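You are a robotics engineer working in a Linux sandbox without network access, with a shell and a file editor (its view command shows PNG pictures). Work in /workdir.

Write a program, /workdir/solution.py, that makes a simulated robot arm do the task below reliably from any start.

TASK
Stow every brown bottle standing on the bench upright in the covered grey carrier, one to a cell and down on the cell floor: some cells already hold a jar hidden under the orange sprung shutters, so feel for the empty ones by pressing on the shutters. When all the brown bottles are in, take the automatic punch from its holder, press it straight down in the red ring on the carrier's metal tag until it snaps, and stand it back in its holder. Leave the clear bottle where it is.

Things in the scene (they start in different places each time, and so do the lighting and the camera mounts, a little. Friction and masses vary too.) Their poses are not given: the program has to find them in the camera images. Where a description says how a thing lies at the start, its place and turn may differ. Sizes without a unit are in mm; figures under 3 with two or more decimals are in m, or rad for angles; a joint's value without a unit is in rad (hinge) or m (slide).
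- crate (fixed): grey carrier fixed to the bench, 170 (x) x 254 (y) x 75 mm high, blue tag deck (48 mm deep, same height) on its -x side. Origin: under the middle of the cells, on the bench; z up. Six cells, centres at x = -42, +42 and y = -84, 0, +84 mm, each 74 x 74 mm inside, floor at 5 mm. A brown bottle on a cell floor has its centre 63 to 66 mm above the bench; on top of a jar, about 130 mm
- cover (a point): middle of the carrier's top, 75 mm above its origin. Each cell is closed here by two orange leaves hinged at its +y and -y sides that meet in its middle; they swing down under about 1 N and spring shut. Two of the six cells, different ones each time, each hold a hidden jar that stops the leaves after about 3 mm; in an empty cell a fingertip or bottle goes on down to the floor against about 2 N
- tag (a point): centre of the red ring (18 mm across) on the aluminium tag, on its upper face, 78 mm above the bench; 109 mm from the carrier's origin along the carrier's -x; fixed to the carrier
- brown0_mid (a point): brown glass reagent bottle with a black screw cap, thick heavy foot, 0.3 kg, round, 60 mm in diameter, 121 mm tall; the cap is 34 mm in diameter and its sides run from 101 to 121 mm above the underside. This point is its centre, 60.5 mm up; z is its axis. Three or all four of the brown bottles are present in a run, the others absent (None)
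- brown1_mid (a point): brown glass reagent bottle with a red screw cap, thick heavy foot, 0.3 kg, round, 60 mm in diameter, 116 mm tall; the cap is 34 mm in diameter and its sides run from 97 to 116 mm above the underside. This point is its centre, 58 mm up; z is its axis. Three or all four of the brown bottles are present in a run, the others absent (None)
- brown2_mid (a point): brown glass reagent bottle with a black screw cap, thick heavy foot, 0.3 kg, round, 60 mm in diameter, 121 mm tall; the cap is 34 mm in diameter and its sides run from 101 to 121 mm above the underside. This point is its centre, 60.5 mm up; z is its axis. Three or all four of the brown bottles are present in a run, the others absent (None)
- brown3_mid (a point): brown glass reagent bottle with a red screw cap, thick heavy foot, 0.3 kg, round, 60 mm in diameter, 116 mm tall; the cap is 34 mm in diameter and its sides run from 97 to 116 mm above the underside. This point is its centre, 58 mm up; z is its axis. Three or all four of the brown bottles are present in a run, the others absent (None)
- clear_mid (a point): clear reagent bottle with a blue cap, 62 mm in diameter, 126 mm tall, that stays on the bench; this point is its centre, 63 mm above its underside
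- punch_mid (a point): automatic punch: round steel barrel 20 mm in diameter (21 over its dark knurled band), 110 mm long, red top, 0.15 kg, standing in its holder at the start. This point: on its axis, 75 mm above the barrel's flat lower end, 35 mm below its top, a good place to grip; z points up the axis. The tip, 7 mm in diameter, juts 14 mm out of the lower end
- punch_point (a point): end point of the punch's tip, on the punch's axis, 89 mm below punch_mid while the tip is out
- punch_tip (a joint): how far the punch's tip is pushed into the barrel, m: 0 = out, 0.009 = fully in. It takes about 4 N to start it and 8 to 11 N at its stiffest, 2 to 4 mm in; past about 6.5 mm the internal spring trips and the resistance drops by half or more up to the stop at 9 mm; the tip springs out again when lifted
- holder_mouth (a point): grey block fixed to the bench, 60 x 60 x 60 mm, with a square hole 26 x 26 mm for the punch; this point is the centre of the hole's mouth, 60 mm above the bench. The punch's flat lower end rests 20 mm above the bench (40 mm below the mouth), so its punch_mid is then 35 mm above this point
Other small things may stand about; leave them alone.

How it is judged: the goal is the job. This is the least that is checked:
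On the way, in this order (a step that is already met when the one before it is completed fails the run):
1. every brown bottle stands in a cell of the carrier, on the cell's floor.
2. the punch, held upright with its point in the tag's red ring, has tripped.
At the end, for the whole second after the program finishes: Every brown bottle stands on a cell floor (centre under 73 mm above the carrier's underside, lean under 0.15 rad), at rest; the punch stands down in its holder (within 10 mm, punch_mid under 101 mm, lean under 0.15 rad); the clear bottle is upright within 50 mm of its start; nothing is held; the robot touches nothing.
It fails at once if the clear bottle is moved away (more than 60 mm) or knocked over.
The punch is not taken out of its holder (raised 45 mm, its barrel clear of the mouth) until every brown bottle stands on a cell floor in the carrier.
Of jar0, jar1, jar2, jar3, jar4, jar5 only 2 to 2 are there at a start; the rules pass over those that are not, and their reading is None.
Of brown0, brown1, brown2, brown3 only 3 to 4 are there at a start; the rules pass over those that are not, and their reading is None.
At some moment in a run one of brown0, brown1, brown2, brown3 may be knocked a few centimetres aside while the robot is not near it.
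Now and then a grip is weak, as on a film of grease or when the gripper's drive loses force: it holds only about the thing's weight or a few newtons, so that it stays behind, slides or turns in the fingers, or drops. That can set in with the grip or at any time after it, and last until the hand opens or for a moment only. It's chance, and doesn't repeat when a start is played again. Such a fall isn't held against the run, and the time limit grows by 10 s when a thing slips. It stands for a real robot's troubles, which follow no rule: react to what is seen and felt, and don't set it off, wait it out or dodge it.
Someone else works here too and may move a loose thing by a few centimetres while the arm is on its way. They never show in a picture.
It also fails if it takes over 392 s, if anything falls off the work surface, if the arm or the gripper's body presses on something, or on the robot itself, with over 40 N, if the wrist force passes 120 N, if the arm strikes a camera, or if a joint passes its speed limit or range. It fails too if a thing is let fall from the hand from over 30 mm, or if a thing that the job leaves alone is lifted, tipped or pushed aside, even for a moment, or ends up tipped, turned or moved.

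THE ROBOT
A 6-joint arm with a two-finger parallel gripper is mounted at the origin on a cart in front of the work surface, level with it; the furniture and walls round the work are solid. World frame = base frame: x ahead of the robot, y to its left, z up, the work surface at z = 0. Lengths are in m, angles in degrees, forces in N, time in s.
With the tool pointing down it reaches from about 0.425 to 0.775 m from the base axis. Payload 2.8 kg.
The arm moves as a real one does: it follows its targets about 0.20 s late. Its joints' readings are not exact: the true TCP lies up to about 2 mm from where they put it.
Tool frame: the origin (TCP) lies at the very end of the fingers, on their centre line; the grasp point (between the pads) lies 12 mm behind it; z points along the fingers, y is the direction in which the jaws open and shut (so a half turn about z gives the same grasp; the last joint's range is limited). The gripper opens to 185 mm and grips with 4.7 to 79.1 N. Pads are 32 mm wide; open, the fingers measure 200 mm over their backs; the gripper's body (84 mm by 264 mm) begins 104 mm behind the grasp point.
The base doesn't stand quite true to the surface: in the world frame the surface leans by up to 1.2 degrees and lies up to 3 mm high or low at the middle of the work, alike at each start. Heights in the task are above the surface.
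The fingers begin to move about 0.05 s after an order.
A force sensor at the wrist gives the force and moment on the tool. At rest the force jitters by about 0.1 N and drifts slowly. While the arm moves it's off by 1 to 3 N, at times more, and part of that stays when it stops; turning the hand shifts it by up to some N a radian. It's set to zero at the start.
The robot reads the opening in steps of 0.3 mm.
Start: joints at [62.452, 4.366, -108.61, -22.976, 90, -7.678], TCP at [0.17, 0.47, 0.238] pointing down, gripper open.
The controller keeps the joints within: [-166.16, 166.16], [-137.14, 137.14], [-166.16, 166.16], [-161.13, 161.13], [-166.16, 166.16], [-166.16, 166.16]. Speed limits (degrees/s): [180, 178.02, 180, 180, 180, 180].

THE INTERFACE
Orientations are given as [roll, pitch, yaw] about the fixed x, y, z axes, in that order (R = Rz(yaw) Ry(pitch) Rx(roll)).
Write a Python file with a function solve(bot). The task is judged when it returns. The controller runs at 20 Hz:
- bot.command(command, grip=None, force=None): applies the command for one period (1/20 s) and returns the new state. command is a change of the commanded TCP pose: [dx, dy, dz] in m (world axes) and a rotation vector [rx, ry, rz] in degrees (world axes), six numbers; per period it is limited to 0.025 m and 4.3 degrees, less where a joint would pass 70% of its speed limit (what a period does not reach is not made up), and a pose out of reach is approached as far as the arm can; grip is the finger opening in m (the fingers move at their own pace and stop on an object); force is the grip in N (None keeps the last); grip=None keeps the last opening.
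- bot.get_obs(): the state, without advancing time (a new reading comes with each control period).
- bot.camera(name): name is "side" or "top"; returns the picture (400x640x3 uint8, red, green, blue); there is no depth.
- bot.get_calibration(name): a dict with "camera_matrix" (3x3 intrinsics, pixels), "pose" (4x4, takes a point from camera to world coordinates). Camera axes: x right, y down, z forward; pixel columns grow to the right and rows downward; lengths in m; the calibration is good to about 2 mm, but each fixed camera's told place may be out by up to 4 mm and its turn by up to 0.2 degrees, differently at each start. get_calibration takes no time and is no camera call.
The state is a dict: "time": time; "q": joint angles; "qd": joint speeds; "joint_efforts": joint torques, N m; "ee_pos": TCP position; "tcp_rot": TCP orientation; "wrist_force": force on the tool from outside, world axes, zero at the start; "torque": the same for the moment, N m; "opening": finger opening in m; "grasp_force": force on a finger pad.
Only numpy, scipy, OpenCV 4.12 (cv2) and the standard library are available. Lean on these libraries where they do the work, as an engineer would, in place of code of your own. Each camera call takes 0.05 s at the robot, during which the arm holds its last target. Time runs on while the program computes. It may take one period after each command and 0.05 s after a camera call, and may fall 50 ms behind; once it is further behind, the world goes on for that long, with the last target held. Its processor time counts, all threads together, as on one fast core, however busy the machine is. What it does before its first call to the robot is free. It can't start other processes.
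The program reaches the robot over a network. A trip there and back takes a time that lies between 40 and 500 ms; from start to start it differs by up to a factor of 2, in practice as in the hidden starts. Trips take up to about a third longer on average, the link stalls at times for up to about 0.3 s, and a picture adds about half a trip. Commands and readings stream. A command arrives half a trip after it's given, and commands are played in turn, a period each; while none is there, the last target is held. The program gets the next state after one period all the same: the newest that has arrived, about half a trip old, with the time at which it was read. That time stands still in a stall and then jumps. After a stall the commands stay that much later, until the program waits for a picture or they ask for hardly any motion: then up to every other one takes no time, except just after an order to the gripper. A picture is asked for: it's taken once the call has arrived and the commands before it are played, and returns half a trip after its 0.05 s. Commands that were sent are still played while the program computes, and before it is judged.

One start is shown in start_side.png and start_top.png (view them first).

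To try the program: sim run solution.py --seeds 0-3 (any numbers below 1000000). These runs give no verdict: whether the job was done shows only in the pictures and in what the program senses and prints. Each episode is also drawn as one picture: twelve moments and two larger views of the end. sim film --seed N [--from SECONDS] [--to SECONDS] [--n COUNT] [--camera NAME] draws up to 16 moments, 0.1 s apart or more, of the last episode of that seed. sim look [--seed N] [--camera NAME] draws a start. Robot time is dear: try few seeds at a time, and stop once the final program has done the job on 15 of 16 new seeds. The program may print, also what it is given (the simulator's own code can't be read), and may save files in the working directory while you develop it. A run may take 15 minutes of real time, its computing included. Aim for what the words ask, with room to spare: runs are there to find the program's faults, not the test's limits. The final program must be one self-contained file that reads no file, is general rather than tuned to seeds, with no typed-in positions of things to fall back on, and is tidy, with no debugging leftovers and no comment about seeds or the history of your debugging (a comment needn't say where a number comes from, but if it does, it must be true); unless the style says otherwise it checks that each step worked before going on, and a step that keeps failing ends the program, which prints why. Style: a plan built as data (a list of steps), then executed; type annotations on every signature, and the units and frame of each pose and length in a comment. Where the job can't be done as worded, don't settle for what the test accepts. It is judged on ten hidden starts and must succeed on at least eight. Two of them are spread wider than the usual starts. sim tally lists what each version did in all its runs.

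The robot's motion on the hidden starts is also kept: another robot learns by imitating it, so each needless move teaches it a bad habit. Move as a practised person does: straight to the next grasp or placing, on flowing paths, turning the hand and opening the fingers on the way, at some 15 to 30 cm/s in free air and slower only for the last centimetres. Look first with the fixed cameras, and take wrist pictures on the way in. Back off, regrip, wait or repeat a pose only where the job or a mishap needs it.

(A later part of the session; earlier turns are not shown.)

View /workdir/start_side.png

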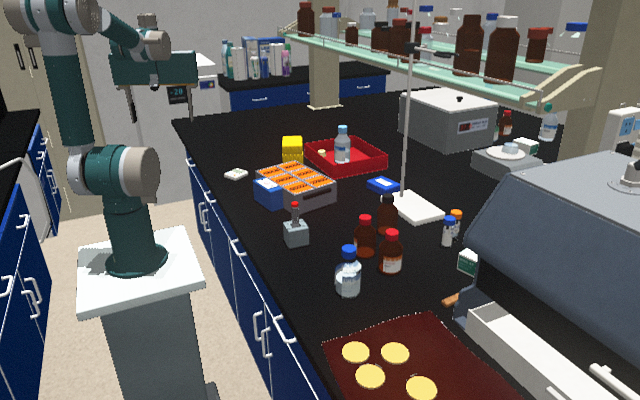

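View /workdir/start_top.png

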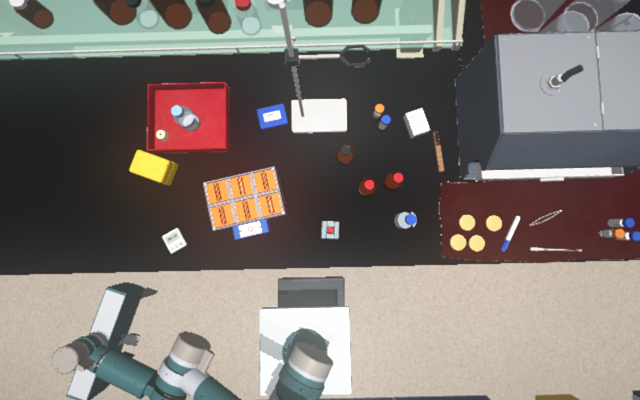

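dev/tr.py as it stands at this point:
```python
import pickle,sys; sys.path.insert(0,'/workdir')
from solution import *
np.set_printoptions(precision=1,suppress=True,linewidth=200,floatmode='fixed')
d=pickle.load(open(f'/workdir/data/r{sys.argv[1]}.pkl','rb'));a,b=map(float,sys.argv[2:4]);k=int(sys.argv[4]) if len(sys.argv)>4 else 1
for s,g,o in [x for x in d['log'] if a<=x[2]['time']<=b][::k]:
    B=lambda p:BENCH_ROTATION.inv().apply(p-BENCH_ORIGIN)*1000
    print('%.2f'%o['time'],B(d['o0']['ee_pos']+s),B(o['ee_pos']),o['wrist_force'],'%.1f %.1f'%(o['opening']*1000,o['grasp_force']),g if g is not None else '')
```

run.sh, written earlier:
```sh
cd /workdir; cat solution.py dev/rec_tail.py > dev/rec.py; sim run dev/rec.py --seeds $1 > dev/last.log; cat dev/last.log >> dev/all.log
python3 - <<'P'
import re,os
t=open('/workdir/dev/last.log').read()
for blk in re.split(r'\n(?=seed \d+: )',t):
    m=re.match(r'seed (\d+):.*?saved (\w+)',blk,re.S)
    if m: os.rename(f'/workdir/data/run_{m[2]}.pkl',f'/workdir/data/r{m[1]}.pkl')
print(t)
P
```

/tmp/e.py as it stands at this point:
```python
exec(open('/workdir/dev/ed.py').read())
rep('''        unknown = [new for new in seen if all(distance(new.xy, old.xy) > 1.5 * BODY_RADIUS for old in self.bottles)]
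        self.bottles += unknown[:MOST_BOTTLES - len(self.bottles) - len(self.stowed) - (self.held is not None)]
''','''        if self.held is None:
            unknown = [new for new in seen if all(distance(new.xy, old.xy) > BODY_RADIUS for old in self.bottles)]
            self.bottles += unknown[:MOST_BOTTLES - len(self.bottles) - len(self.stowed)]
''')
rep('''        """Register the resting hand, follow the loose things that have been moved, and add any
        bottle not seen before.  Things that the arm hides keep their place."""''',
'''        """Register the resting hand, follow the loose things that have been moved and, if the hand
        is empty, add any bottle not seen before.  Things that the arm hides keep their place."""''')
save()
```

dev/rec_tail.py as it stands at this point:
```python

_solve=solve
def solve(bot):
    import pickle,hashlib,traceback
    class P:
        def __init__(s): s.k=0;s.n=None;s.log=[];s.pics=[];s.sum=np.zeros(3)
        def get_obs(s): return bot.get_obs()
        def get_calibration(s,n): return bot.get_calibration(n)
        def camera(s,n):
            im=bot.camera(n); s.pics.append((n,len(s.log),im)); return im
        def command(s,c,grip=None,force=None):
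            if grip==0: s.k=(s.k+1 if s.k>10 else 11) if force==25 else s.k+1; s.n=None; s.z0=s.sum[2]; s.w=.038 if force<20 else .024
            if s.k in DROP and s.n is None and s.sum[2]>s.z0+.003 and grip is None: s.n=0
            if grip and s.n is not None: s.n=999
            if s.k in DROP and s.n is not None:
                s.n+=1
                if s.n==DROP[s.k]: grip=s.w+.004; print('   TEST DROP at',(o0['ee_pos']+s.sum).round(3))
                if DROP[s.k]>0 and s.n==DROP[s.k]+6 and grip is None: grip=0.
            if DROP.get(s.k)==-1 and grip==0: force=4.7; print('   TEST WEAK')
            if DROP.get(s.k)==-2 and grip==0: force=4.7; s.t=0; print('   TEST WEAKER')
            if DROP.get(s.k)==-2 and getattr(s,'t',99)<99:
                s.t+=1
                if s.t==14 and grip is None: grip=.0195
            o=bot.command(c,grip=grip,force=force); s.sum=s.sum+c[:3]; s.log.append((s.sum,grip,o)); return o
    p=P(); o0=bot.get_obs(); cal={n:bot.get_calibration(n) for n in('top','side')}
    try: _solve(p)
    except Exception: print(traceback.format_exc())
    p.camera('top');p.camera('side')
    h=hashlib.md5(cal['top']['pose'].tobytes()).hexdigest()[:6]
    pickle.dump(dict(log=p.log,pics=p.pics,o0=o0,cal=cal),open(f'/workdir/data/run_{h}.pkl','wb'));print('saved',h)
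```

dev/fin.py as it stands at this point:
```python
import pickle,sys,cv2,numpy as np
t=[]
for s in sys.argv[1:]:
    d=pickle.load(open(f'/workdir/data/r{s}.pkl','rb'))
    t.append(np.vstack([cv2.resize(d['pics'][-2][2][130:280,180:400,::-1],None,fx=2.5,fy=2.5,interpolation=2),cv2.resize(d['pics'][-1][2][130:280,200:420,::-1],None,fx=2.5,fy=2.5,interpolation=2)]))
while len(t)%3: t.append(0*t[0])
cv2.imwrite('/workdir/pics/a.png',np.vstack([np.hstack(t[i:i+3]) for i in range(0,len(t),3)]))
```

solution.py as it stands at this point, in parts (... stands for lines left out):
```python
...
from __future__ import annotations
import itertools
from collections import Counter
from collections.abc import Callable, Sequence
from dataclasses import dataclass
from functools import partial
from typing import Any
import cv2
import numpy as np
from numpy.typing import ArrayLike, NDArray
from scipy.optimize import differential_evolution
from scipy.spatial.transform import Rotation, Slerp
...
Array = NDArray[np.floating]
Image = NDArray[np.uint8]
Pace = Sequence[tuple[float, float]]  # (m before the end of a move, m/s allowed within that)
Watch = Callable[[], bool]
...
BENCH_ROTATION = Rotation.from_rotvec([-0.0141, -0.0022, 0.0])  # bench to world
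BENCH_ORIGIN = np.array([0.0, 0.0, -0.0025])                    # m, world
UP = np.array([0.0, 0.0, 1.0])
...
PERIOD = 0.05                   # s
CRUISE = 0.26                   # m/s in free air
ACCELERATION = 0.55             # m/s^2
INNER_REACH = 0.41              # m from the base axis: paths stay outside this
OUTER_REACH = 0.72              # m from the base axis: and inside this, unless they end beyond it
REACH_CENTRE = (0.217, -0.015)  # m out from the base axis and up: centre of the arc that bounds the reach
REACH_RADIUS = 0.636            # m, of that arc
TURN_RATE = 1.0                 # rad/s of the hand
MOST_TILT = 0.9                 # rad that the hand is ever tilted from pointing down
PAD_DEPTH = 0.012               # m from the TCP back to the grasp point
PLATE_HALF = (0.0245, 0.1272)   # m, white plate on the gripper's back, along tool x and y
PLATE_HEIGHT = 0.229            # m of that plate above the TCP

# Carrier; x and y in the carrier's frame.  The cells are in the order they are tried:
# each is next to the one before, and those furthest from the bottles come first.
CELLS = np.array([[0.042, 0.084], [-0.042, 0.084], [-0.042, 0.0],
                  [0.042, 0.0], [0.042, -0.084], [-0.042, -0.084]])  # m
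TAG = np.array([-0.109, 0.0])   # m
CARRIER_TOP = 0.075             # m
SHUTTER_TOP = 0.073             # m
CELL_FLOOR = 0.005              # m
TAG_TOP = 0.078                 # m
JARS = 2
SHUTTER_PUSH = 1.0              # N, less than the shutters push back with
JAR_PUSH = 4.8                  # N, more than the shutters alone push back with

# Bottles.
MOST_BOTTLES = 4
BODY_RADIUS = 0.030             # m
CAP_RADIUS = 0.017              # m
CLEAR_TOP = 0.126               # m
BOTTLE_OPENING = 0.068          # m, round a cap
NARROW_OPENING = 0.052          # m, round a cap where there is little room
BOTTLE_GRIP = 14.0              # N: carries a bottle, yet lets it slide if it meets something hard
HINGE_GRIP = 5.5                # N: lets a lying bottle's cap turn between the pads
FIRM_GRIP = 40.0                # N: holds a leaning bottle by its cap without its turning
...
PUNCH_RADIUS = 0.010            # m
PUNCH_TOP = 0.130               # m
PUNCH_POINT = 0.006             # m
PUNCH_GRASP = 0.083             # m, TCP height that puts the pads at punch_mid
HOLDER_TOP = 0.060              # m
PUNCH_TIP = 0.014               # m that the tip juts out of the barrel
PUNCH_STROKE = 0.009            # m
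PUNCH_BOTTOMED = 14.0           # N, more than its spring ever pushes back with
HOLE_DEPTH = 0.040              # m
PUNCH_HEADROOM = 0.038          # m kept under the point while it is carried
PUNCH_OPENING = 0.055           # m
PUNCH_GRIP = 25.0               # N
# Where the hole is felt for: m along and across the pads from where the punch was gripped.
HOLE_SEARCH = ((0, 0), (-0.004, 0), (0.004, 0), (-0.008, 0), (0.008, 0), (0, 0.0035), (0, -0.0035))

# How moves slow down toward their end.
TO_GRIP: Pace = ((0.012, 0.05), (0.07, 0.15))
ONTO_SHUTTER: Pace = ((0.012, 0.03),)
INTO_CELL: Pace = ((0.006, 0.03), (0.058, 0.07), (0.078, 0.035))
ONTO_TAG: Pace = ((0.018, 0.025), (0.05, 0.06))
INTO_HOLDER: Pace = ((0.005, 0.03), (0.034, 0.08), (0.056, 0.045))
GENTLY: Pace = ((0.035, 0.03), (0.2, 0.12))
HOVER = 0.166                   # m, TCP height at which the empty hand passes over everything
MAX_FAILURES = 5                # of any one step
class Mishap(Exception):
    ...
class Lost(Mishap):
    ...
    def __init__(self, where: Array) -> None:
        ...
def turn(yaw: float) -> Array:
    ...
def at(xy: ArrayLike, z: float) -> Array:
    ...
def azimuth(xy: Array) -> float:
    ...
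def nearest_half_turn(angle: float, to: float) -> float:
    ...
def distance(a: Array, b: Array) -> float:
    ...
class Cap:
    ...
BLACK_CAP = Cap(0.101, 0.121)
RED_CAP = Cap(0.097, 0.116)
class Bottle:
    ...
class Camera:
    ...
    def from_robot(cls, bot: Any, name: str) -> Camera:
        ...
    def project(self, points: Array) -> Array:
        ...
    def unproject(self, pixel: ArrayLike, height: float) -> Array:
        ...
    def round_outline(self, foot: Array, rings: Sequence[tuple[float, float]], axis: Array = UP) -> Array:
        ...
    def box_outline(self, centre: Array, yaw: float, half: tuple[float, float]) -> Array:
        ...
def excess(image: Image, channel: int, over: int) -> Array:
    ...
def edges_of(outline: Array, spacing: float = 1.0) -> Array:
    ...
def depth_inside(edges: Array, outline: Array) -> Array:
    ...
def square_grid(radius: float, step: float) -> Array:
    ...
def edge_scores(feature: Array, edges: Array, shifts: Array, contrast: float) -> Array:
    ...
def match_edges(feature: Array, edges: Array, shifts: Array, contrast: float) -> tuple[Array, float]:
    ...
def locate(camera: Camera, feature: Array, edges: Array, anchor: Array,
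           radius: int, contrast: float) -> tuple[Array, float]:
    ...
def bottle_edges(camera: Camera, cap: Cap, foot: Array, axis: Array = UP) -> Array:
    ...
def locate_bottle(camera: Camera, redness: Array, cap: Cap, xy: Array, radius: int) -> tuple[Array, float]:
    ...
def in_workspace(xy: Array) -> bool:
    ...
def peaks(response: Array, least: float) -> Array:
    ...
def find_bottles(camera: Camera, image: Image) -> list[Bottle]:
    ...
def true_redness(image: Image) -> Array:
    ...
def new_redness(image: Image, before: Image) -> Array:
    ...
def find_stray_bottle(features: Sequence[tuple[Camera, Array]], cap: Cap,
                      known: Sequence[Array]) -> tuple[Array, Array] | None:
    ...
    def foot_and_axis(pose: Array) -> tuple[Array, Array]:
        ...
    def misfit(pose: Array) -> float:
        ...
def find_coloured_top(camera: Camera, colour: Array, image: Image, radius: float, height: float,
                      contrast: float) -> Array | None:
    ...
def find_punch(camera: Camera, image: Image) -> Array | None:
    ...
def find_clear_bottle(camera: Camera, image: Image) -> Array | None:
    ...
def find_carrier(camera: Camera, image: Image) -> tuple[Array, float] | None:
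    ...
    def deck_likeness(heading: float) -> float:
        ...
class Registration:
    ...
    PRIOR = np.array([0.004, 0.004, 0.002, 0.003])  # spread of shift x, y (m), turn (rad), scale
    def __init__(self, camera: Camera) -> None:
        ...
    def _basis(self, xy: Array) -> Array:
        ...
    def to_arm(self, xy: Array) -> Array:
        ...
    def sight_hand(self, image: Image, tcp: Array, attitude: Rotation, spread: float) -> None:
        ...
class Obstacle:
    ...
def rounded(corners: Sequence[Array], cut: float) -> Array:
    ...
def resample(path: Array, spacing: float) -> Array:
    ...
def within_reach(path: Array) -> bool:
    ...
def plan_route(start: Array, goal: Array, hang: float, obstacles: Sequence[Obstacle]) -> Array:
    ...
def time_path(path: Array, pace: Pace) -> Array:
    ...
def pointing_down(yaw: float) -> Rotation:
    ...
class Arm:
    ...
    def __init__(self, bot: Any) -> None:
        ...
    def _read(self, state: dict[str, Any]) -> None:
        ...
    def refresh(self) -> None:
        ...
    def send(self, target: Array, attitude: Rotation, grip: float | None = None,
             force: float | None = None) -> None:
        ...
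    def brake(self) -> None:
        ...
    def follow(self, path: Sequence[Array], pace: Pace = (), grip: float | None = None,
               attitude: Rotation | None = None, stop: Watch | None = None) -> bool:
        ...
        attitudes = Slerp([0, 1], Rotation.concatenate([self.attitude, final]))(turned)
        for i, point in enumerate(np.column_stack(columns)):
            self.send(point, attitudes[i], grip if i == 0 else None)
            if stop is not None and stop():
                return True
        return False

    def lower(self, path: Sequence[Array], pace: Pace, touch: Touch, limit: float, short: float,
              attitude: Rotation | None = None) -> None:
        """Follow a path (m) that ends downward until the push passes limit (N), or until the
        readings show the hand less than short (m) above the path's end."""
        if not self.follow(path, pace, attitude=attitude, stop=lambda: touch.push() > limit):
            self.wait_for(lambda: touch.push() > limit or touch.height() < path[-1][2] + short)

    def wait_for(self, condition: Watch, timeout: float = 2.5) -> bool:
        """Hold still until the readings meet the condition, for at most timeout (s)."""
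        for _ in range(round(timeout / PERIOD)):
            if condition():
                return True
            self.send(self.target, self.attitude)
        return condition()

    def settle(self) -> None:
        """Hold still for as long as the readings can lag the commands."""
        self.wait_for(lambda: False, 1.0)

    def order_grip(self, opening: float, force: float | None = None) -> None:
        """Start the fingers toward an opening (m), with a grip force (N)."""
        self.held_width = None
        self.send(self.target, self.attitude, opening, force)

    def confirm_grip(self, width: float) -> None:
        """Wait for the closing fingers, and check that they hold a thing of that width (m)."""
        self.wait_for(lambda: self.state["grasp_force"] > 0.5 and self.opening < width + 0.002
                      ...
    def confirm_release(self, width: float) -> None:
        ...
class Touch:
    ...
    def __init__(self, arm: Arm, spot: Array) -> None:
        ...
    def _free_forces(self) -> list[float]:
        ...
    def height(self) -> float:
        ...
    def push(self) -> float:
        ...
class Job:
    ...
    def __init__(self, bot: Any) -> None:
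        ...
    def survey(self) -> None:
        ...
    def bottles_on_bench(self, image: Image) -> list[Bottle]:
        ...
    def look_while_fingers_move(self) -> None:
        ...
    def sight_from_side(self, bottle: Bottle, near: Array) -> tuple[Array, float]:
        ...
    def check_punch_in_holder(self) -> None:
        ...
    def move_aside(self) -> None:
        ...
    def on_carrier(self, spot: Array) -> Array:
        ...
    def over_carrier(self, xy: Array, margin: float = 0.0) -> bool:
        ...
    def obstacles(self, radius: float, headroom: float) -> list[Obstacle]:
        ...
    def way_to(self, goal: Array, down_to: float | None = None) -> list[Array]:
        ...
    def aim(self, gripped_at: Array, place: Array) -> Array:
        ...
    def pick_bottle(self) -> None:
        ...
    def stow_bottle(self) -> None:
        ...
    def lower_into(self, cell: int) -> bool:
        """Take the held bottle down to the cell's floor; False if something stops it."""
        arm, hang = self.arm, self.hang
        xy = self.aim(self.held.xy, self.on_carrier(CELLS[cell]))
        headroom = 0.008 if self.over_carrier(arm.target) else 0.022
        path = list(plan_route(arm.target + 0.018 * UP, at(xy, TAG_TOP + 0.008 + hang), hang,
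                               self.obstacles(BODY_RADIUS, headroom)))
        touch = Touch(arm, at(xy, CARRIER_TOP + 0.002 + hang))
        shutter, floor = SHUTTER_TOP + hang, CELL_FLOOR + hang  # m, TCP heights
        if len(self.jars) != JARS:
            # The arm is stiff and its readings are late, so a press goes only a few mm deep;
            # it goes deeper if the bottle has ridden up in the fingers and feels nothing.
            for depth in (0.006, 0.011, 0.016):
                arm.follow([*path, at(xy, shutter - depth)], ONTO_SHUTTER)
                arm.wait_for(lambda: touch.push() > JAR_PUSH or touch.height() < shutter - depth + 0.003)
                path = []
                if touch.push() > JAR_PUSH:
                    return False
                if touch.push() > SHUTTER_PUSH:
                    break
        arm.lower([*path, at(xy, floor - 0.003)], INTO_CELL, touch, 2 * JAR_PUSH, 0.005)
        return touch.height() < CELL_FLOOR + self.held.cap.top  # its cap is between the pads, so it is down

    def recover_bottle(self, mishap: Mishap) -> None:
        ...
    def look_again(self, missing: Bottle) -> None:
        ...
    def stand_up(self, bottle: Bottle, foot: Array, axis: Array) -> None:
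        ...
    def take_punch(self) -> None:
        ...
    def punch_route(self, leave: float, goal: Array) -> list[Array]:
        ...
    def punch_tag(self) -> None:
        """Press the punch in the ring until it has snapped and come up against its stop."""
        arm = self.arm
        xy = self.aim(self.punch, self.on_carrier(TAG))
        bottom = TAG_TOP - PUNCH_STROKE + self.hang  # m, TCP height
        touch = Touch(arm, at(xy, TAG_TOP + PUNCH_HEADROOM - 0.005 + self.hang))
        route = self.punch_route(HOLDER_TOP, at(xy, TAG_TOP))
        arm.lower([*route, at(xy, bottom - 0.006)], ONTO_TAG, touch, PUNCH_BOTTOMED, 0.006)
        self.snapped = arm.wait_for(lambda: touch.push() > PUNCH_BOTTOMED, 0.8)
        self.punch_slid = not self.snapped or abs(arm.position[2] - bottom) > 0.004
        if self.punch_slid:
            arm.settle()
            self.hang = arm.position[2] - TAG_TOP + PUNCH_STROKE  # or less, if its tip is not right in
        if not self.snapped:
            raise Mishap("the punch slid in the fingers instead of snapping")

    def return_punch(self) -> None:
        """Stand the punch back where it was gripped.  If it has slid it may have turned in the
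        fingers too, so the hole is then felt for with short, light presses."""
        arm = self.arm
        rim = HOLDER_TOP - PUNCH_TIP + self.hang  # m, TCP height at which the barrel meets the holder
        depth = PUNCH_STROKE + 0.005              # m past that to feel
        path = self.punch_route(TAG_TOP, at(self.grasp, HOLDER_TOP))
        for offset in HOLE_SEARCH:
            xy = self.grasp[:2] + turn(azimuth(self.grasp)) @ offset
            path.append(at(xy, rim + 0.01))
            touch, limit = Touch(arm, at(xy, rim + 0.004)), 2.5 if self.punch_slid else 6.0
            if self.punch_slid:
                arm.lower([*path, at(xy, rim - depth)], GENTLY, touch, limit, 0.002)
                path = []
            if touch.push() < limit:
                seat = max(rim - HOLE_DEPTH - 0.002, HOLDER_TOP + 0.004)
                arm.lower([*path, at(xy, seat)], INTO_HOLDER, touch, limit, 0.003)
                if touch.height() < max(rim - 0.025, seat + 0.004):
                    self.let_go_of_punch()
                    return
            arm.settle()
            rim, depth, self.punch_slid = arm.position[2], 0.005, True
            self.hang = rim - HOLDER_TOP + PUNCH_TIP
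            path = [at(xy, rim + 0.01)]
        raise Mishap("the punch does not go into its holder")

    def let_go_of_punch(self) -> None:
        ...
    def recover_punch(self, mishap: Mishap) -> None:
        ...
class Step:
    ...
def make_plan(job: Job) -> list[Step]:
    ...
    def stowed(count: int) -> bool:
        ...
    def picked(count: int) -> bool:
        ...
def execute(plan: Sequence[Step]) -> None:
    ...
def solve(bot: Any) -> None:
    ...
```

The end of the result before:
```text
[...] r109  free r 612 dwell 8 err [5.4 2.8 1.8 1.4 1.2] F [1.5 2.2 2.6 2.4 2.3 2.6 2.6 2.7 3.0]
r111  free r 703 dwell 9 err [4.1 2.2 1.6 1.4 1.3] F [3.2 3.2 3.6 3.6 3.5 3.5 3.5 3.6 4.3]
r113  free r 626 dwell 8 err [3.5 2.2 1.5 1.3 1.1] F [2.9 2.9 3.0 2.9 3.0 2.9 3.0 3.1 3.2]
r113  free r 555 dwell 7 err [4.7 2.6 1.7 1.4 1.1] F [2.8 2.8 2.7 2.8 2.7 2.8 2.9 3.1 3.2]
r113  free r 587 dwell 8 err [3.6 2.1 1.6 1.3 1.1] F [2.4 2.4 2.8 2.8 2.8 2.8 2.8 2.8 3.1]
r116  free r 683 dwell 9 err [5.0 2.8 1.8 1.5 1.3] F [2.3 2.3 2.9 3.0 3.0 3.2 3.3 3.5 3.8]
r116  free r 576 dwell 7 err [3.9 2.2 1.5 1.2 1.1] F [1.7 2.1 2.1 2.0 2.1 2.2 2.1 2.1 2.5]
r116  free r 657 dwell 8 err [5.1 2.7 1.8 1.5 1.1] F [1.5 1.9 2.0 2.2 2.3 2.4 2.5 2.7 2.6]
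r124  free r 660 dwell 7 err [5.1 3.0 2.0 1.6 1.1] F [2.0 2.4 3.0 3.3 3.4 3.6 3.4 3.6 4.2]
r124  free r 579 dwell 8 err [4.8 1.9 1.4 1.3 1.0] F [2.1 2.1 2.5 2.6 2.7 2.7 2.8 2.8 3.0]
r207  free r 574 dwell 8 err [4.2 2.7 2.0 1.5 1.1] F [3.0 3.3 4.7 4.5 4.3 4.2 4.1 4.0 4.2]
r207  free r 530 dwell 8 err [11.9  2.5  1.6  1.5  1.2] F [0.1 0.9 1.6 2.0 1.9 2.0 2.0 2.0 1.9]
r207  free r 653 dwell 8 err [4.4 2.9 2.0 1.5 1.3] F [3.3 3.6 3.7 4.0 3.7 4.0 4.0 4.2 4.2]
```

```bash
cd /workdir && cat > dev/t11.py <<'E'
import pickle,sys,glob; sys.path.insert(0,'/workdir')
from solution import *
np.set_printoptions(precision=1,suppress=True,linewidth=250,floatmode='fixed')
B=lambda p:BENCH_ROTATION.inv().apply(p-BENCH_ORIGIN)*1000
for f in (sorted(glob.glob('/workdir/data/r*.pkl')) if len(sys.argv)<2 else [f'/workdir/data/r{s}.pkl' for s in sys.argv[1:]]):
    d=pickle.load(open(f,'rb'));L=d['log']
    T=np.array([B(d['o0']['ee_pos']+s) for s,g,o in L]);P=np.array([B(o['ee_pos']) for s,g,o in L]);F=np.array([o['wrist_force'] for s,g,o in L]);W=np.array([o['opening'] for s,g,o in L])*1000
    M=np.array([o['torque'] for s,g,o in L])
    H=(W>17)&(W<23)&np.array([o['grasp_force']>15 for s,g,o in L])
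    if H.sum()<60: continue
    idx=np.where(H&(P[:,2]>135))[0]; k=idx[np.argmax(F[idx,2])]
    rad=T[k,:2]/np.linalg.norm(T[k,:2]); a=k-14
    while P[a,2]<P[k,2]+12: a-=1
    base=np.median(F[a-5:a+1],axis=0)
    post=[i for i in range(k+25,min(k+110,len(L))) if H[i] and P[i,2]<140]
    if not post: continue
    b2=np.median(F[post[0]-3:post[0]+3],axis=0); r2=T[post[0],:2]/np.linalg.norm(T[post[0],:2])
    ins=[i for i in post if P[i,2]>100]
    print(f[14:-4].ljust(5),'r %3.0f'%np.linalg.norm(T[k,:2]),'peak %.0f'%(F[k,2]-base[2]),'dz %.1f'%(P[k,2]-T[a:k+1,2].min()),'out %.1f'%((P[k,:2]-T[k-6,:2])@rad),'Frad',((F[k-12:k+8:2,:2]-base[:2])@rad),'| insert Fz %.1f'%(F[ins,2].max()-b2[2]),'rad %.1f'%((F[ins[-1],:2]-b2[:2])@r2))
E
python3 dev/t11.py
```

```text
r0    r 584 peak 18 dz 4.2 out 2.7 Frad [-1.3 -1.2 -1.8 -2.5 -2.7 -2.8 -1.9  0.4  0.2  0.5] | insert Fz 0.9 rad 0.0
r1    r 460 peak 23 dz 3.9 out 2.8 Frad [-0.9 -0.8 -1.8 -2.3 -2.7 -2.9 -1.8  0.4  0.2 -0.3] | insert Fz 0.6 rad -0.2
r103  r 432 peak 26 dz 4.8 out 3.1 Frad [-1.3 -0.8 -1.5 -2.6 -3.1 -3.1 -1.4  0.1 -0.7  0.3] | insert Fz 0.2 rad -0.2
r106  r 545 peak 23 dz 4.9 out 3.3 Frad [-1.3 -1.3 -2.1 -3.1 -3.4 -3.5 -2.5  1.4 -0.3  0.2] | insert Fz 0.9 rad 0.2
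r107  r 483 peak 26 dz 4.8 out 3.2 Frad [-1.7 -1.4 -1.9 -3.2 -3.2 -3.3 -2.0  0.5 -0.4 -0.1] | insert Fz 1.0 rad 0.6
r109  r 480 peak 24 dz 4.8 out 3.0 Frad [-1.2 -1.5 -2.0 -2.7 -2.7 -2.7 -1.3  0.5 -0.8 -0.4] | insert Fz 1.2 rad -0.2
r111  r 525 peak 25 dz 4.8 out 3.2 Frad [-1.5 -1.4 -2.6 -3.3 -3.6 -3.7 -2.7 -0.2  0.0  0.2] | insert Fz 0.5 rad -0.0
r113  r 450 peak 26 dz 4.8 out 3.7 Frad [-1.2 -1.1 -1.8 -2.8 -3.0 -3.0 -2.3  1.6  0.4 -0.1] | insert Fz -0.1 rad -0.7
r116  r 514 peak 24 dz 4.7 out 3.3 Frad [-1.3 -0.5 -2.3 -2.7 -2.4 -2.7 -1.0  0.8  0.3 -0.2] | insert Fz 1.2 rad -0.2
r124  r 489 peak 35 dz 8.3 out 6.3 Frad [-1.6 -1.8 -2.3 -2.0 -1.1 -0.4  0.6  2.7 -1.1  0.2] | insert Fz 0.7 rad 0.0
r2    r 468 peak 23 dz 4.0 out 2.8 Frad [-1.2 -0.5 -1.7 -2.5 -2.7 -2.8 -1.7  0.8  0.4 -0.5] | insert Fz 0.2 rad -0.5
r207  r 483 peak 34 dz 7.8 out 6.2 Frad [-1.6 -3.1 -2.6 -1.2 -0.8 -0.7  0.3  0.9 -0.3  0.2] | insert Fz 13.4 rad 2.5
r3    r 530 peak 13 dz 1.5 out 0.7 Frad [-0.7 -0.7 -0.7 -0.6 -0.8 -0.7  0.1  0.3  0.5  0.2] | insert Fz 0.9 rad -0.0
r4    r 603 peak 16 dz 4.2 out 2.6 Frad [-1.2 -1.6 -1.9 -2.4 -2.6 -2.6 -2.3 -0.4  0.5  0.4] | insert Fz 1.0 rad 0.2
r5    r 611 peak 16 dz 4.0 out 2.1 Frad [-1.7 -0.8 -3.0 -2.7 -3.0 -2.9  0.8  0.3  0.0  0.8] | insert Fz 0.2 rad 0.7
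r6    r 444 peak 22 dz 3.9 out 2.3 Frad [-1.3 -1.9 -3.0 -3.5 -3.6 -3.6 -1.9 -1.2  0.2 -0.3] | insert Fz 1.0 rad -0.2
r7    r 519 peak 20 dz 4.1 out 2.8 Frad [-1.2 -0.8 -2.0 -2.5 -2.9 -3.0 -2.2  0.2  0.5  0.5] | insert Fz 0.3 rad 0.3
r8    r 556 peak 20 dz 4.1 out 2.4 Frad [-1.1 -1.3 -1.5 -2.1 -2.6 -2.7 -1.3  0.7 -0.0  0.8] | insert Fz 0.5 rad -0.1
r9    r 511 peak 25 dz 4.8 out 3.0 Frad [-1.2 -0.7 -2.3 -2.9 -3.0 -3.0 -1.7 -0.0 -0.5  0.6] | insert Fz 0.3 rad -0.6
```

```bash
cd /workdir && cat > /tmp/e.py <<'E'
exec(open('/workdir/dev/ed.py').read())
rep('''JAR_PUSH = 4.8                  # N, more than the shutters alone push back with
''','''JAR_PUSH = 7.5                  # N, more than the shutters alone push back with
FLOOR_PUSH = 10.0               # N at which a bottle on its way down a cell counts as stopped
''')
rep('touch, 2 * JAR_PUSH, 0.005)\n        return touch.height() < CELL_FLOOR','touch, FLOOR_PUSH, 0.005)\n        return height < CELL_FLOOR')
rep('        arm.lower([*path, at(xy, floor - 0.003)]','        height = arm.lower([*path, at(xy, floor - 0.003)]')
between('''    def lower(self, path''','''    def wait_for(self''','''    def lower(self, path: Sequence[Array], pace: Pace, touch: Touch, limit: float, short: float,
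              attitude: Rotation | None = None) -> float:
        """Follow a path (m) that ends downward until the readings show the hand less than
        short (m) above its end, or a push over limit (N) that lasts: after a mere brush it goes
        on.  Returns the TCP height (m) read at that moment."""
        def pushed() -> bool:
            return touch.push() > limit

        end = path[-1]
        for _ in range(MOST_BRUSHES + 1):
            if not self.follow(path, pace, attitude=attitude, stop=pushed):
                self.wait_for(lambda: pushed() or touch.height() < end[2] + short)
            height, until = touch.height(), self.state["time"] + BRUSH_TIME
            if height < end[2] + short:
                break
            self.wait_for(lambda: not pushed() or self.state["time"] > until)
            if pushed():
                break
            path = [end]
        return height

''')
rep('''PAD_DEPTH = 0.012 ''','''BRUSH_TIME = 0.13               # s: a push that is over by then was only a brush
MOST_BRUSHES = 3                # on one way down
PAD_DEPTH = 0.012 ''')
rep('''        self.punch_slid = not self.snapped or abs(arm.position[2] - bottom) > 0.004''',
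'''        self.punch_slid = not (self.snapped and -0.004 < arm.position[2] - bottom < 0.002)''')
between('''            touch, limit = Touch(arm, at(xy, rim + 0.004))''','''            arm.settle()
            rim, depth''','''            touch = Touch(arm, at(xy, rim + 0.004))
            if self.punch_slid:
                arm.lower([*path, at(xy, rim - depth)], GENTLY, touch, RIM_PUSH, 0.002)
                path = []
            if touch.push() < RIM_PUSH:
                seat = max(rim - HOLE_DEPTH - 0.002, HOLDER_TOP + 0.004)
                height = arm.lower([*path, at(xy, seat)], INTO_HOLDER, touch, SEAT_PUSH, 0.003)
                if height < max(rim - 0.025, seat + 0.004):
                    self.let_go_of_punch()
                    return
''')
rep('''HOLE_DEPTH = 0.040              # m
''','''HOLE_DEPTH = 0.040              # m
RIM_PUSH = 2.5                  # N at which a light press has met the holder's top
SEAT_PUSH = 6.0                 # N at which the punch on its way down the hole counts as stopped
''')
save()
E
python3 /tmp/e.py; sed -n '/def lower_into/,/def recover_bottle/p;/def punch_tag/,/def let_go/p' solution.py; python3 -c "
import sys;sys.path.insert(0,'.')
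from solution import *
print(time_path(np.array([[.5,0,.1],[.5,0,.1]]),GENTLY))"
```

```text
    def lower_into(self, cell: int) -> bool:
        """Take the held bottle down to the cell's floor; False if something stops it."""
        arm, hang = self.arm, self.hang
        xy = self.aim(self.held.xy, self.on_carrier(CELLS[cell]))
        headroom = 0.008 if self.over_carrier(arm.target) else 0.022
        path = list(plan_route(arm.target + 0.018 * UP, at(xy, TAG_TOP + 0.008 + hang), hang,
                               self.obstacles(BODY_RADIUS, headroom)))
        touch = Touch(arm, at(xy, CARRIER_TOP + 0.002 + hang))
        shutter, floor = SHUTTER_TOP + hang, CELL_FLOOR + hang  # m, TCP heights
        if len(self.jars) != JARS:
            # The arm is stiff and its readings are late, so a press goes only a few mm deep;
            # it goes deeper if the bottle has ridden up in the fingers and feels nothing.
            for depth in (0.006, 0.011, 0.016):
                arm.follow([*path, at(xy, shutter - depth)], ONTO_SHUTTER)
                arm.wait_for(lambda: touch.push() > JAR_PUSH or touch.height() < shutter - depth + 0.003)
                path = []
                if touch.push() > JAR_PUSH:
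                    return False
                if touch.push() > SHUTTER_PUSH:
                    break
        height = arm.lower([*path, at(xy, floor - 0.003)], INTO_CELL, touch, FLOOR_PUSH, 0.005)
        return height < CELL_FLOOR + self.held.cap.top  # its cap is between the pads, so it is down

    def recover_bottle(self, mishap: Mishap) -> None:
    def punch_tag(self) -> None:
        """Press the punch in the ring until it has snapped and come up against its stop."""
        arm = self.arm
        xy = self.aim(self.punch, self.on_carrier(TAG))
        bottom = TAG_TOP - PUNCH_STROKE + self.hang  # m, TCP height
        touch = Touch(arm, at(xy, TAG_TOP + PUNCH_HEADROOM - 0.005 + self.hang))
        route = self.punch_route(HOLDER_TOP, at(xy, TAG_TOP))
        arm.lower([*route, at(xy, bottom - 0.006)], ONTO_TAG, touch, PUNCH_BOTTOMED, 0.006)
        self.snapped = arm.wait_for(lambda: touch.push() > PUNCH_BOTTOMED, 0.8)
        self.punch_slid = not (self.snapped and -0.004 < arm.position[2] - bottom < 0.002)
        if self.punch_slid:
            arm.settle()
            self.hang = arm.position[2] - TAG_TOP + PUNCH_STROKE  # or less, if its tip is not right in
        if not self.snapped:
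            raise Mishap("the punch slid in the fingers instead of snapping")

    def return_punch(self) -> None:
        """Stand the punch back where it was gripped.  If it has slid it may have turned in the
        fingers too, so the hole is then felt for with short, light presses."""
        arm = self.arm
        rim = HOLDER_TOP - PUNCH_TIP + self.hang  # m, TCP height at which the barrel meets the holder
        depth = PUNCH_STROKE + 0.005              # m past that to feel
        path = self.punch_route(TAG_TOP, at(self.grasp, HOLDER_TOP))
        for offset in HOLE_SEARCH:
            xy = self.grasp[:2] + turn(azimuth(self.grasp)) @ offset
            path.append(at(xy, rim + 0.01))
            touch = Touch(arm, at(xy, rim + 0.004))
            if self.punch_slid:
                arm.lower([*path, at(xy, rim - depth)], GENTLY, touch, RIM_PUSH, 0.002)
                path = []
            if touch.push() < RIM_PUSH:
                seat = max(rim - HOLE_DEPTH - 0.002, HOLDER_TOP + 0.004)
                height = arm.lower([*path, at(xy, seat)], INTO_HOLDER, touch, SEAT_PUSH, 0.003)
                if height < max(rim - 0.025, seat + 0.004):
                    self.let_go_of_punch()
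                    return
            arm.settle()
            rim, depth, self.punch_slid = arm.position[2], 0.005, True
            self.hang = rim - HOLDER_TOP + PUNCH_TIP
            path = [at(xy, rim + 0.01)]
        raise Mishap("the punch does not go into its holder")

    def let_go_of_punch(self) -> None:
[[0.5 0.  0.1]
 [0.5 0.  0.1]]
```

```bash
cd /workdir && grep -n "TEST DROP" dev/all.log | tail -8; grep -n "seed 109" -A3 dev/all.log | head -20; bash dev/run.sh 207 "11:6"; python3 dev/t11.py 207
```

```text
640:       TEST DROP at [0.61  0.252 0.217]
699:       TEST DROP at [ 0.484 -0.254  0.107]
727:       TEST DROP at [0.621 0.159 0.207]
798:       TEST DROP at [0.497 0.32  0.184]
817:       TEST DROP at [ 0.541 -0.181  0.09 ]
882:       TEST DROP at [0.6   0.275 0.139]
927:       TEST DROP at [ 0.541 -0.181  0.09 ]
980:       TEST DROP at [0.6   0.275 0.153]
789:seed 109: ran (85.88 s, 7.14 s of it while the program computed)
790-  peaks (forces smoothed over 0.04 s; joint_speed as a share of its limit): {'wrist_N': 57.79, 'joint_speed': 0.28}
791-  printed:
792-       hand [0.17  0.466 0.246] err [-3.  -6.8] pred [0. 0.] score 0.49
--
832:seed 109 drawn, picture: /workdir/pics/film_94_109.png
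833-1 run
834-seed 116: ran (58.26 s, 0.62 s of it while the program computed)
835-  peaks (forces smoothed over 0.04 s; joint_speed as a share of its limit): {'wrist_N': 14.25, 'joint_speed': 0.24}; upsets: ['brown1 knocked at 50.4 s']
--
905:seed 109: ran (52.34 s, 0.58 s of it while the program computed)
906-  peaks (forces smoothed over 0.04 s; joint_speed as a share of its limit): {'wrist_N': 22.11, 'joint_speed': 0.26}
907-  printed:
908-       hand [0.17  0.466 0.246] err [-3.  -6.8] pred [0. 0.] score 0.49
--
935:seed 109 drawn, picture: /workdir/pics/film_97_109.png
936-1 run
937-seed 116: ran (65.75 s, 0.63 s of it while the program computed)
938-  peaks (forces smoothed over 0.04 s; joint_speed as a share of its limit): {'wrist_N': 20.87, 'joint_speed': 0.25}; upsets: ['brown1 knocked at 50.4 s']
seed 207: ran (66.16 s, 0.92 s of it while the program computed)
  peaks (forces smoothed over 0.04 s; joint_speed as a share of its limit): {'wrist_N': 22.26, 'joint_speed': 0.23}; upsets: ['brown0 was moved 16 mm at 16.5 s', 'brown2 knocked at 49.2 s']
  printed:
    Could not stow bottle 1: it slipped out of the fingers near [ 0.713 -0.012  0.118].
       TEST DROP at [ 0.592 -0.064  0.126]
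    Could not punch the tag: it slipped out of the fingers near [ 0.59  -0.065  0.172].
    The bottles are stowed, the tag is punched and the punch is back in its holder.
    saved ab9c64
seed 207 drawn, picture: /workdir/pics/film_109_207.png
1 run

r207  r 483 peak 24 dz 4.7 out 3.0 Frad [-1.4 -1.7 -2.5 -2.6 -2.5 -2.3 -0.4  0.8 -0.1  0.8] | insert Fz 0.9 rad 0.5
```

```bash
cd /workdir && sed -i "s/grip=s.w+.004; print/grip=DROP.get('w',s.w+.004); print/; s/s.n==DROP\[s.k\]+6 and/s.n==DROP[s.k]+DROP.get('m',6) and/" dev/rec_tail.py && bash dev/run.sh 204 "11:2,'m':3,'w':.0225"; python3 dev/t11.py 204; python3 dev/tr.py 204 36 60 4
```

```text
seed 204: ran (51.02 s, 0.58 s of it while the program computed)
  peaks (forces smoothed over 0.04 s; joint_speed as a share of its limit): {'wrist_N': 41.88, 'joint_speed': 0.23}; upsets: ['brown0 knocked at 25.5 s']
  printed:
       TEST DROP at [0.566 0.003 0.092]
    The bottles are stowed, the tag is punched and the punch is back in its holder.
    saved 4f0974
seed 204 drawn, picture: /workdir/pics/film_110_204.png
1 run

r204  r 484 peak 45 dz 10.4 out 8.9 Frad [ 1.1  1.2  1.2  1.1  1.1  1.2  2.2  3.8 -1.5 -0.3] | insert Fz 13.8 rad 2.3
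36.04 [568.8  49.4 173.6] [574.1 145.4 173.8] [ 0.3  0.1 -1.0] 54.9 0.0 
36.23 [567.2  13.9 167.4] [571.7  97.4 173.5] [-0.6  0.6  0.4] 54.9 0.0 
36.44 [566.7   1.7 148.8] [569.6  46.8 174.1] [-0.1 -0.9  0.2] 54.9 0.0 
36.64 [566.7   1.5 119.2] [568.8  14.5 168.8] [-0.4 -1.1  1.1] 54.9 0.0 
36.84 [566.7   1.5  95.8] [568.1   3.4 148.1] [ 0.5 -0.3  0.1] 54.9 0.0 
37.04 [566.7   1.5  85.7] [567.5   1.7 119.7] [ 0.2  0.2 -0.3] 54.9 0.0 
37.23 [566.7   1.5  83.0] [566.8   1.6  99.2] [ 0.0  0.2 -0.5] 54.9 0.0 
37.42 [566.7   1.5  83.0] [567.0   1.7  88.6] [ 0.1  0.3 -0.7] 52.7 0.0 
37.64 [566.7   1.5  83.0] [567.1   1.9  84.7] [-0.3  0.5  1.4] 19.3 25.0 
37.83 [566.7   1.5  93.7] [567.4   1.9  84.7] [-1.2  0.6  4.0] 19.3 25.0 
38.02 [566.7   1.5 125.9] [567.5   1.9  84.7] [-1.4  0.7  5.2] 19.3 25.0 0.0
38.23 [566.7   1.5 167.7] [562.8   2.3  92.4] [-0.5 -0.3 -0.5] 22.5 0.0 
38.43 [563.7   6.3 190.3] [563.9   1.7 125.4] [-0.3  0.6 -1.9] 19.3 25.0 
38.64 [548.7  30.7 202.0] [565.6   1.0 165.1] [ 0.4  0.6 -0.8] 19.3 25.0 
38.81 [523.0  72.5 204.0] [562.1   5.0 184.3] [ 0.8 -0.6 -1.7] 19.3 25.0 
39.04 [496.0 116.3 203.6] [547.9  35.9 203.6] [ 0.1  0.7 -0.8] 19.3 25.0 
39.23 [469.1 160.0 203.3] [523.1  73.9 204.5] [ 0.6  0.3 -1.2] 19.3 25.0 
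39.42 [443.9 201.0 202.3] [496.0 117.2 204.2] [-0.1  0.8 -2.1] 19.3 25.0 
39.62 [428.7 225.6 198.8] [469.2 160.8 203.8] [ 0.2  0.3 -0.7] 19.3 25.0 
39.84 [425.6 230.7 188.4] [443.4 202.3 202.5] [-0.7  1.5 -1.1] 19.3 25.0 
40.03 [425.6 230.7 176.6] [430.3 224.1 199.8] [-0.2  1.1 -0.9] 19.3 25.0 
40.23 [425.6 230.7 164.7] [426.7 230.1 189.9] [ 0.4 -0.0 -1.4] 19.3 25.0 
40.43 [425.6 230.7 156.8] [426.0 230.7 176.8] [ 0.1  0.2 -1.8] 19.3 25.0 
40.62 [425.6 230.7 151.8] [426.4 231.2 166.1] [-0.1  0.2  4.3] 19.3 25.0 
40.84 [425.6 230.7 146.9] [427.7 231.8 159.5] [-1.6 -0.6 16.1] 19.3 25.0 
41.04 [425.6 230.7 146.9] [431.2 233.2 158.5] [-1.7  0.7 31.0] 19.3 25.0 
41.24 [425.6 230.7 146.9] [433.5 234.2 157.6] [ 0.2  1.7 38.1] 19.3 25.0 
41.43 [425.6 230.7 146.9] [434.0 234.4 157.4] [ 0.4  2.1 38.8] 19.3 25.0 
41.63 [425.6 230.7 146.9] [434.0 234.4 157.4] [ 0.3  2.0 39.0] 19.3 25.0 
41.83 [425.6 230.7 146.9] [434.0 234.4 157.4] [ 0.5  2.1 39.1] 19.3 25.0 
42.02 [425.6 230.7 147.7] [434.0 234.4 157.4] [ 0.4  2.0 39.2] 19.3 25.0 
42.24 [425.6 230.7 163.9] [434.0 234.4 157.4] [ 0.5  2.0 39.1] 19.3 25.0 
42.44 [425.6 230.7 195.3] [432.2 233.7 157.6] [ 2.1  1.7 33.1] 19.3 25.0 
42.64 [428.7 225.6 209.5] [423.1 230.1 165.7] [-0.8 -0.3  1.8] 19.3 25.0 
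42.84 [444.1 200.6 214.1] [424.4 230.6 191.4] [-0.2  0.3 -1.4] 19.3 25.0 
43.01 [469.8 158.9 215.5] [427.3 226.3 203.7] [-0.7  1.4 -1.5] 19.3 25.0 
43.23 [494.5 118.8 216.2] [446.3 197.9 213.3] [-0.7  1.4 -2.5] 19.3 25.0 
43.43 [509.3  94.8 216.6] [471.4 158.2 217.3] [-0.3  1.1 -1.6] 19.3 25.0 
43.64 [521.8  74.5 216.9] [494.8 119.6 217.8] [ 0.4 -0.4 -1.8] 19.3 25.0 
43.83 [534.3  54.1 217.1] [509.4  95.6 217.9] [ 0.8 -0.1 -1.7] 19.3 25.0 
44.03 [546.8  33.9 215.5] [522.6  74.5 217.9] [-0.3  0.2 -1.6] 19.3 25.0 
44.24 [558.7  14.4 209.0] [535.9  53.0 217.8] [ 0.3 -0.0 -1.3] 19.3 25.0 
44.43 [566.3   2.1 191.9] [547.6  33.5 215.6] [ 0.7 -0.0 -1.2] 19.3 25.0 
44.63 [566.7   1.5 168.1] [558.6  14.7 207.3] [ 0.4 -0.4 -1.1] 19.3 25.0 
44.84 [566.7   1.5 153.7] [568.9   3.5 192.5] [ 0.3  0.1 -1.2] 19.3 25.0 
45.04 [566.7   1.5 147.7] [569.1   1.8 169.6] [-0.1 -0.2 -1.6] 19.3 25.0 
45.24 [566.7   1.5 141.8] [568.1   1.9 155.9] [ 0.2  0.3 -1.9] 19.3 25.0 
45.44 [566.7   1.5 135.8] [567.6   2.0 148.9] [-0.1 -0.0 -1.5] 19.3 25.0 
45.64 [566.7   1.5 129.8] [567.2   2.0 142.3] [-0.0  0.3 -1.3] 19.3 25.0 
45.84 [566.7   1.5 123.9] [567.0   2.0 136.1] [ 0.2  0.4 -1.6] 19.3 25.0 
46.02 [566.7   1.5 122.4] [569.0   1.8 133.0] [ 3.1  0.0 -2.0] 19.3 25.0 
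46.24 [566.7   1.5 120.4] [566.6   2.0 124.3] [ 1.4  0.5 -1.3] 19.3 25.0 
46.43 [566.7   1.5 120.4] [567.0   2.0 122.9] [ 0.7  0.2 -1.0] 19.3 25.0 
46.64 [566.7   1.5 114.8] [566.9   2.0 121.4] [ 1.0  0.4 -1.2] 19.3 25.0 
46.83 [566.7   1.5  99.8] [567.1   2.0 121.1] [ 0.6  0.4 -0.9] 19.3 25.0 
47.01 [566.7   1.5  93.1] [567.3   2.0 115.4] [ 0.4  0.5 -1.0] 19.3 25.0 
47.24 [566.7   1.5  92.4] [566.8   1.9 100.2] [ 2.4  0.6 -1.5] 19.3 25.0 
47.44 [566.7   1.5  92.4] [568.9   1.7  96.6] [-0.8  1.7 12.5] 19.3 25.0 
47.64 [566.7   1.5  92.4] [569.7   1.7  96.5] [-1.8  1.9 15.7] 19.3 25.0 0.055
47.83 [566.7   1.5  92.4] [569.8   1.6  96.5] [-0.6  1.6 13.5] 19.7 8.7 
48.02 [566.7   1.5  95.0] [567.4   1.8  93.3] [-0.0  0.4 -0.0] 48.7 0.0 
48.24 [566.7   1.5 115.9] [566.8   1.9  92.9] [0.3 0.5 0.1] 54.9 0.0 
48.44 [566.7   1.5 152.5] [562.2   2.4  93.6] [-0.9  0.0 -1.5] 54.9 0.0 
48.64 [566.7   1.5 173.4] [564.1   1.8 119.5] [-0.0  0.1 -0.7] 54.9 0.0
```

```bash
cd /workdir && cat > dev/ends.py <<'E'
import sys,cv2,numpy as np
rows=[]
for f in sys.argv[1:]:
    im=cv2.imread(f'/workdir/pics/film_{f}.png')[675:]
    t=np.hstack([im[150:330,120:440],im[130:310,760:1060]]); t=cv2.resize(t,None,fx=2,fy=2,interpolation=cv2.INTER_CUBIC)
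    cv2.putText(t,f,(4,20),0,.7,(0,255,255),2); rows.append(t)
cv2.imwrite('/workdir/pics/a.png',np.vstack(rows))
E
python3 dev/ends.py 107_204 107_205 107_206 110_204; cp pics/a.png pics/b.png; sim run solution.py --seeds 208-211
```

View /workdir/pics/b.png

```text
seed 208: ran (71.86 s, 0.89 s of it while the program computed)
  peaks (forces smoothed over 0.04 s; joint_speed as a share of its limit): {'wrist_N': 20.57, 'joint_speed': 0.25}; upsets: ['brown0 knocked at 33.5 s']
  printed:
    Could not stow bottle 2: it slipped out of the fingers near [ 0.405 -0.211  0.127].
    Could not stow bottle 2: it slipped out of the fingers near [ 0.405 -0.213  0.124].
    The bottles are stowed, the tag is punched and the punch is back in its holder.
seed 209: ran (62.18 s, 0.75 s of it while the program computed)
  peaks (forces smoothed over 0.04 s; joint_speed as a share of its limit): {'wrist_N': 16.59, 'joint_speed': 0.32}
  printed:
    The bottles are stowed, the tag is punched and the punch is back in its holder.
seed 210: ran (58.07 s, 0.75 s of it while the program computed)
  peaks (forces smoothed over 0.04 s; joint_speed as a share of its limit): {'wrist_N': 22.46, 'joint_speed': 0.23}; upsets: ['brown0 was moved 23 mm at 3.9 s', 'brown1 knocked at 46.3 s']
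  printed:
    The bottles are stowed, the tag is punched and the punch is back in its holder.
seed 211: ran (50.73 s, 0.7 s of it while the program computed)
  peaks (forces smoothed over 0.04 s; joint_speed as a share of its limit): {'wrist_N': 21.45, 'joint_speed': 0.35}; upsets: ['brown0 was moved 22 mm at 3.7 s', 'brown2 knocked at 30.0 s']
  printed:
    Could not stow bottle 1: it slipped out of the fingers near [ 0.615 -0.077  0.194].
    The bottles are stowed, the tag is punched and the punch is back in its holder.
seed 208 drawn, picture: /workdir/pics/film_114_208.png
seed 209 drawn, picture: /workdir/pics/film_114_209.png
seed 210 drawn, picture: /workdir/pics/film_114_210.png
seed 211 drawn, picture: /workdir/pics/film_114_211.png
4 run
```

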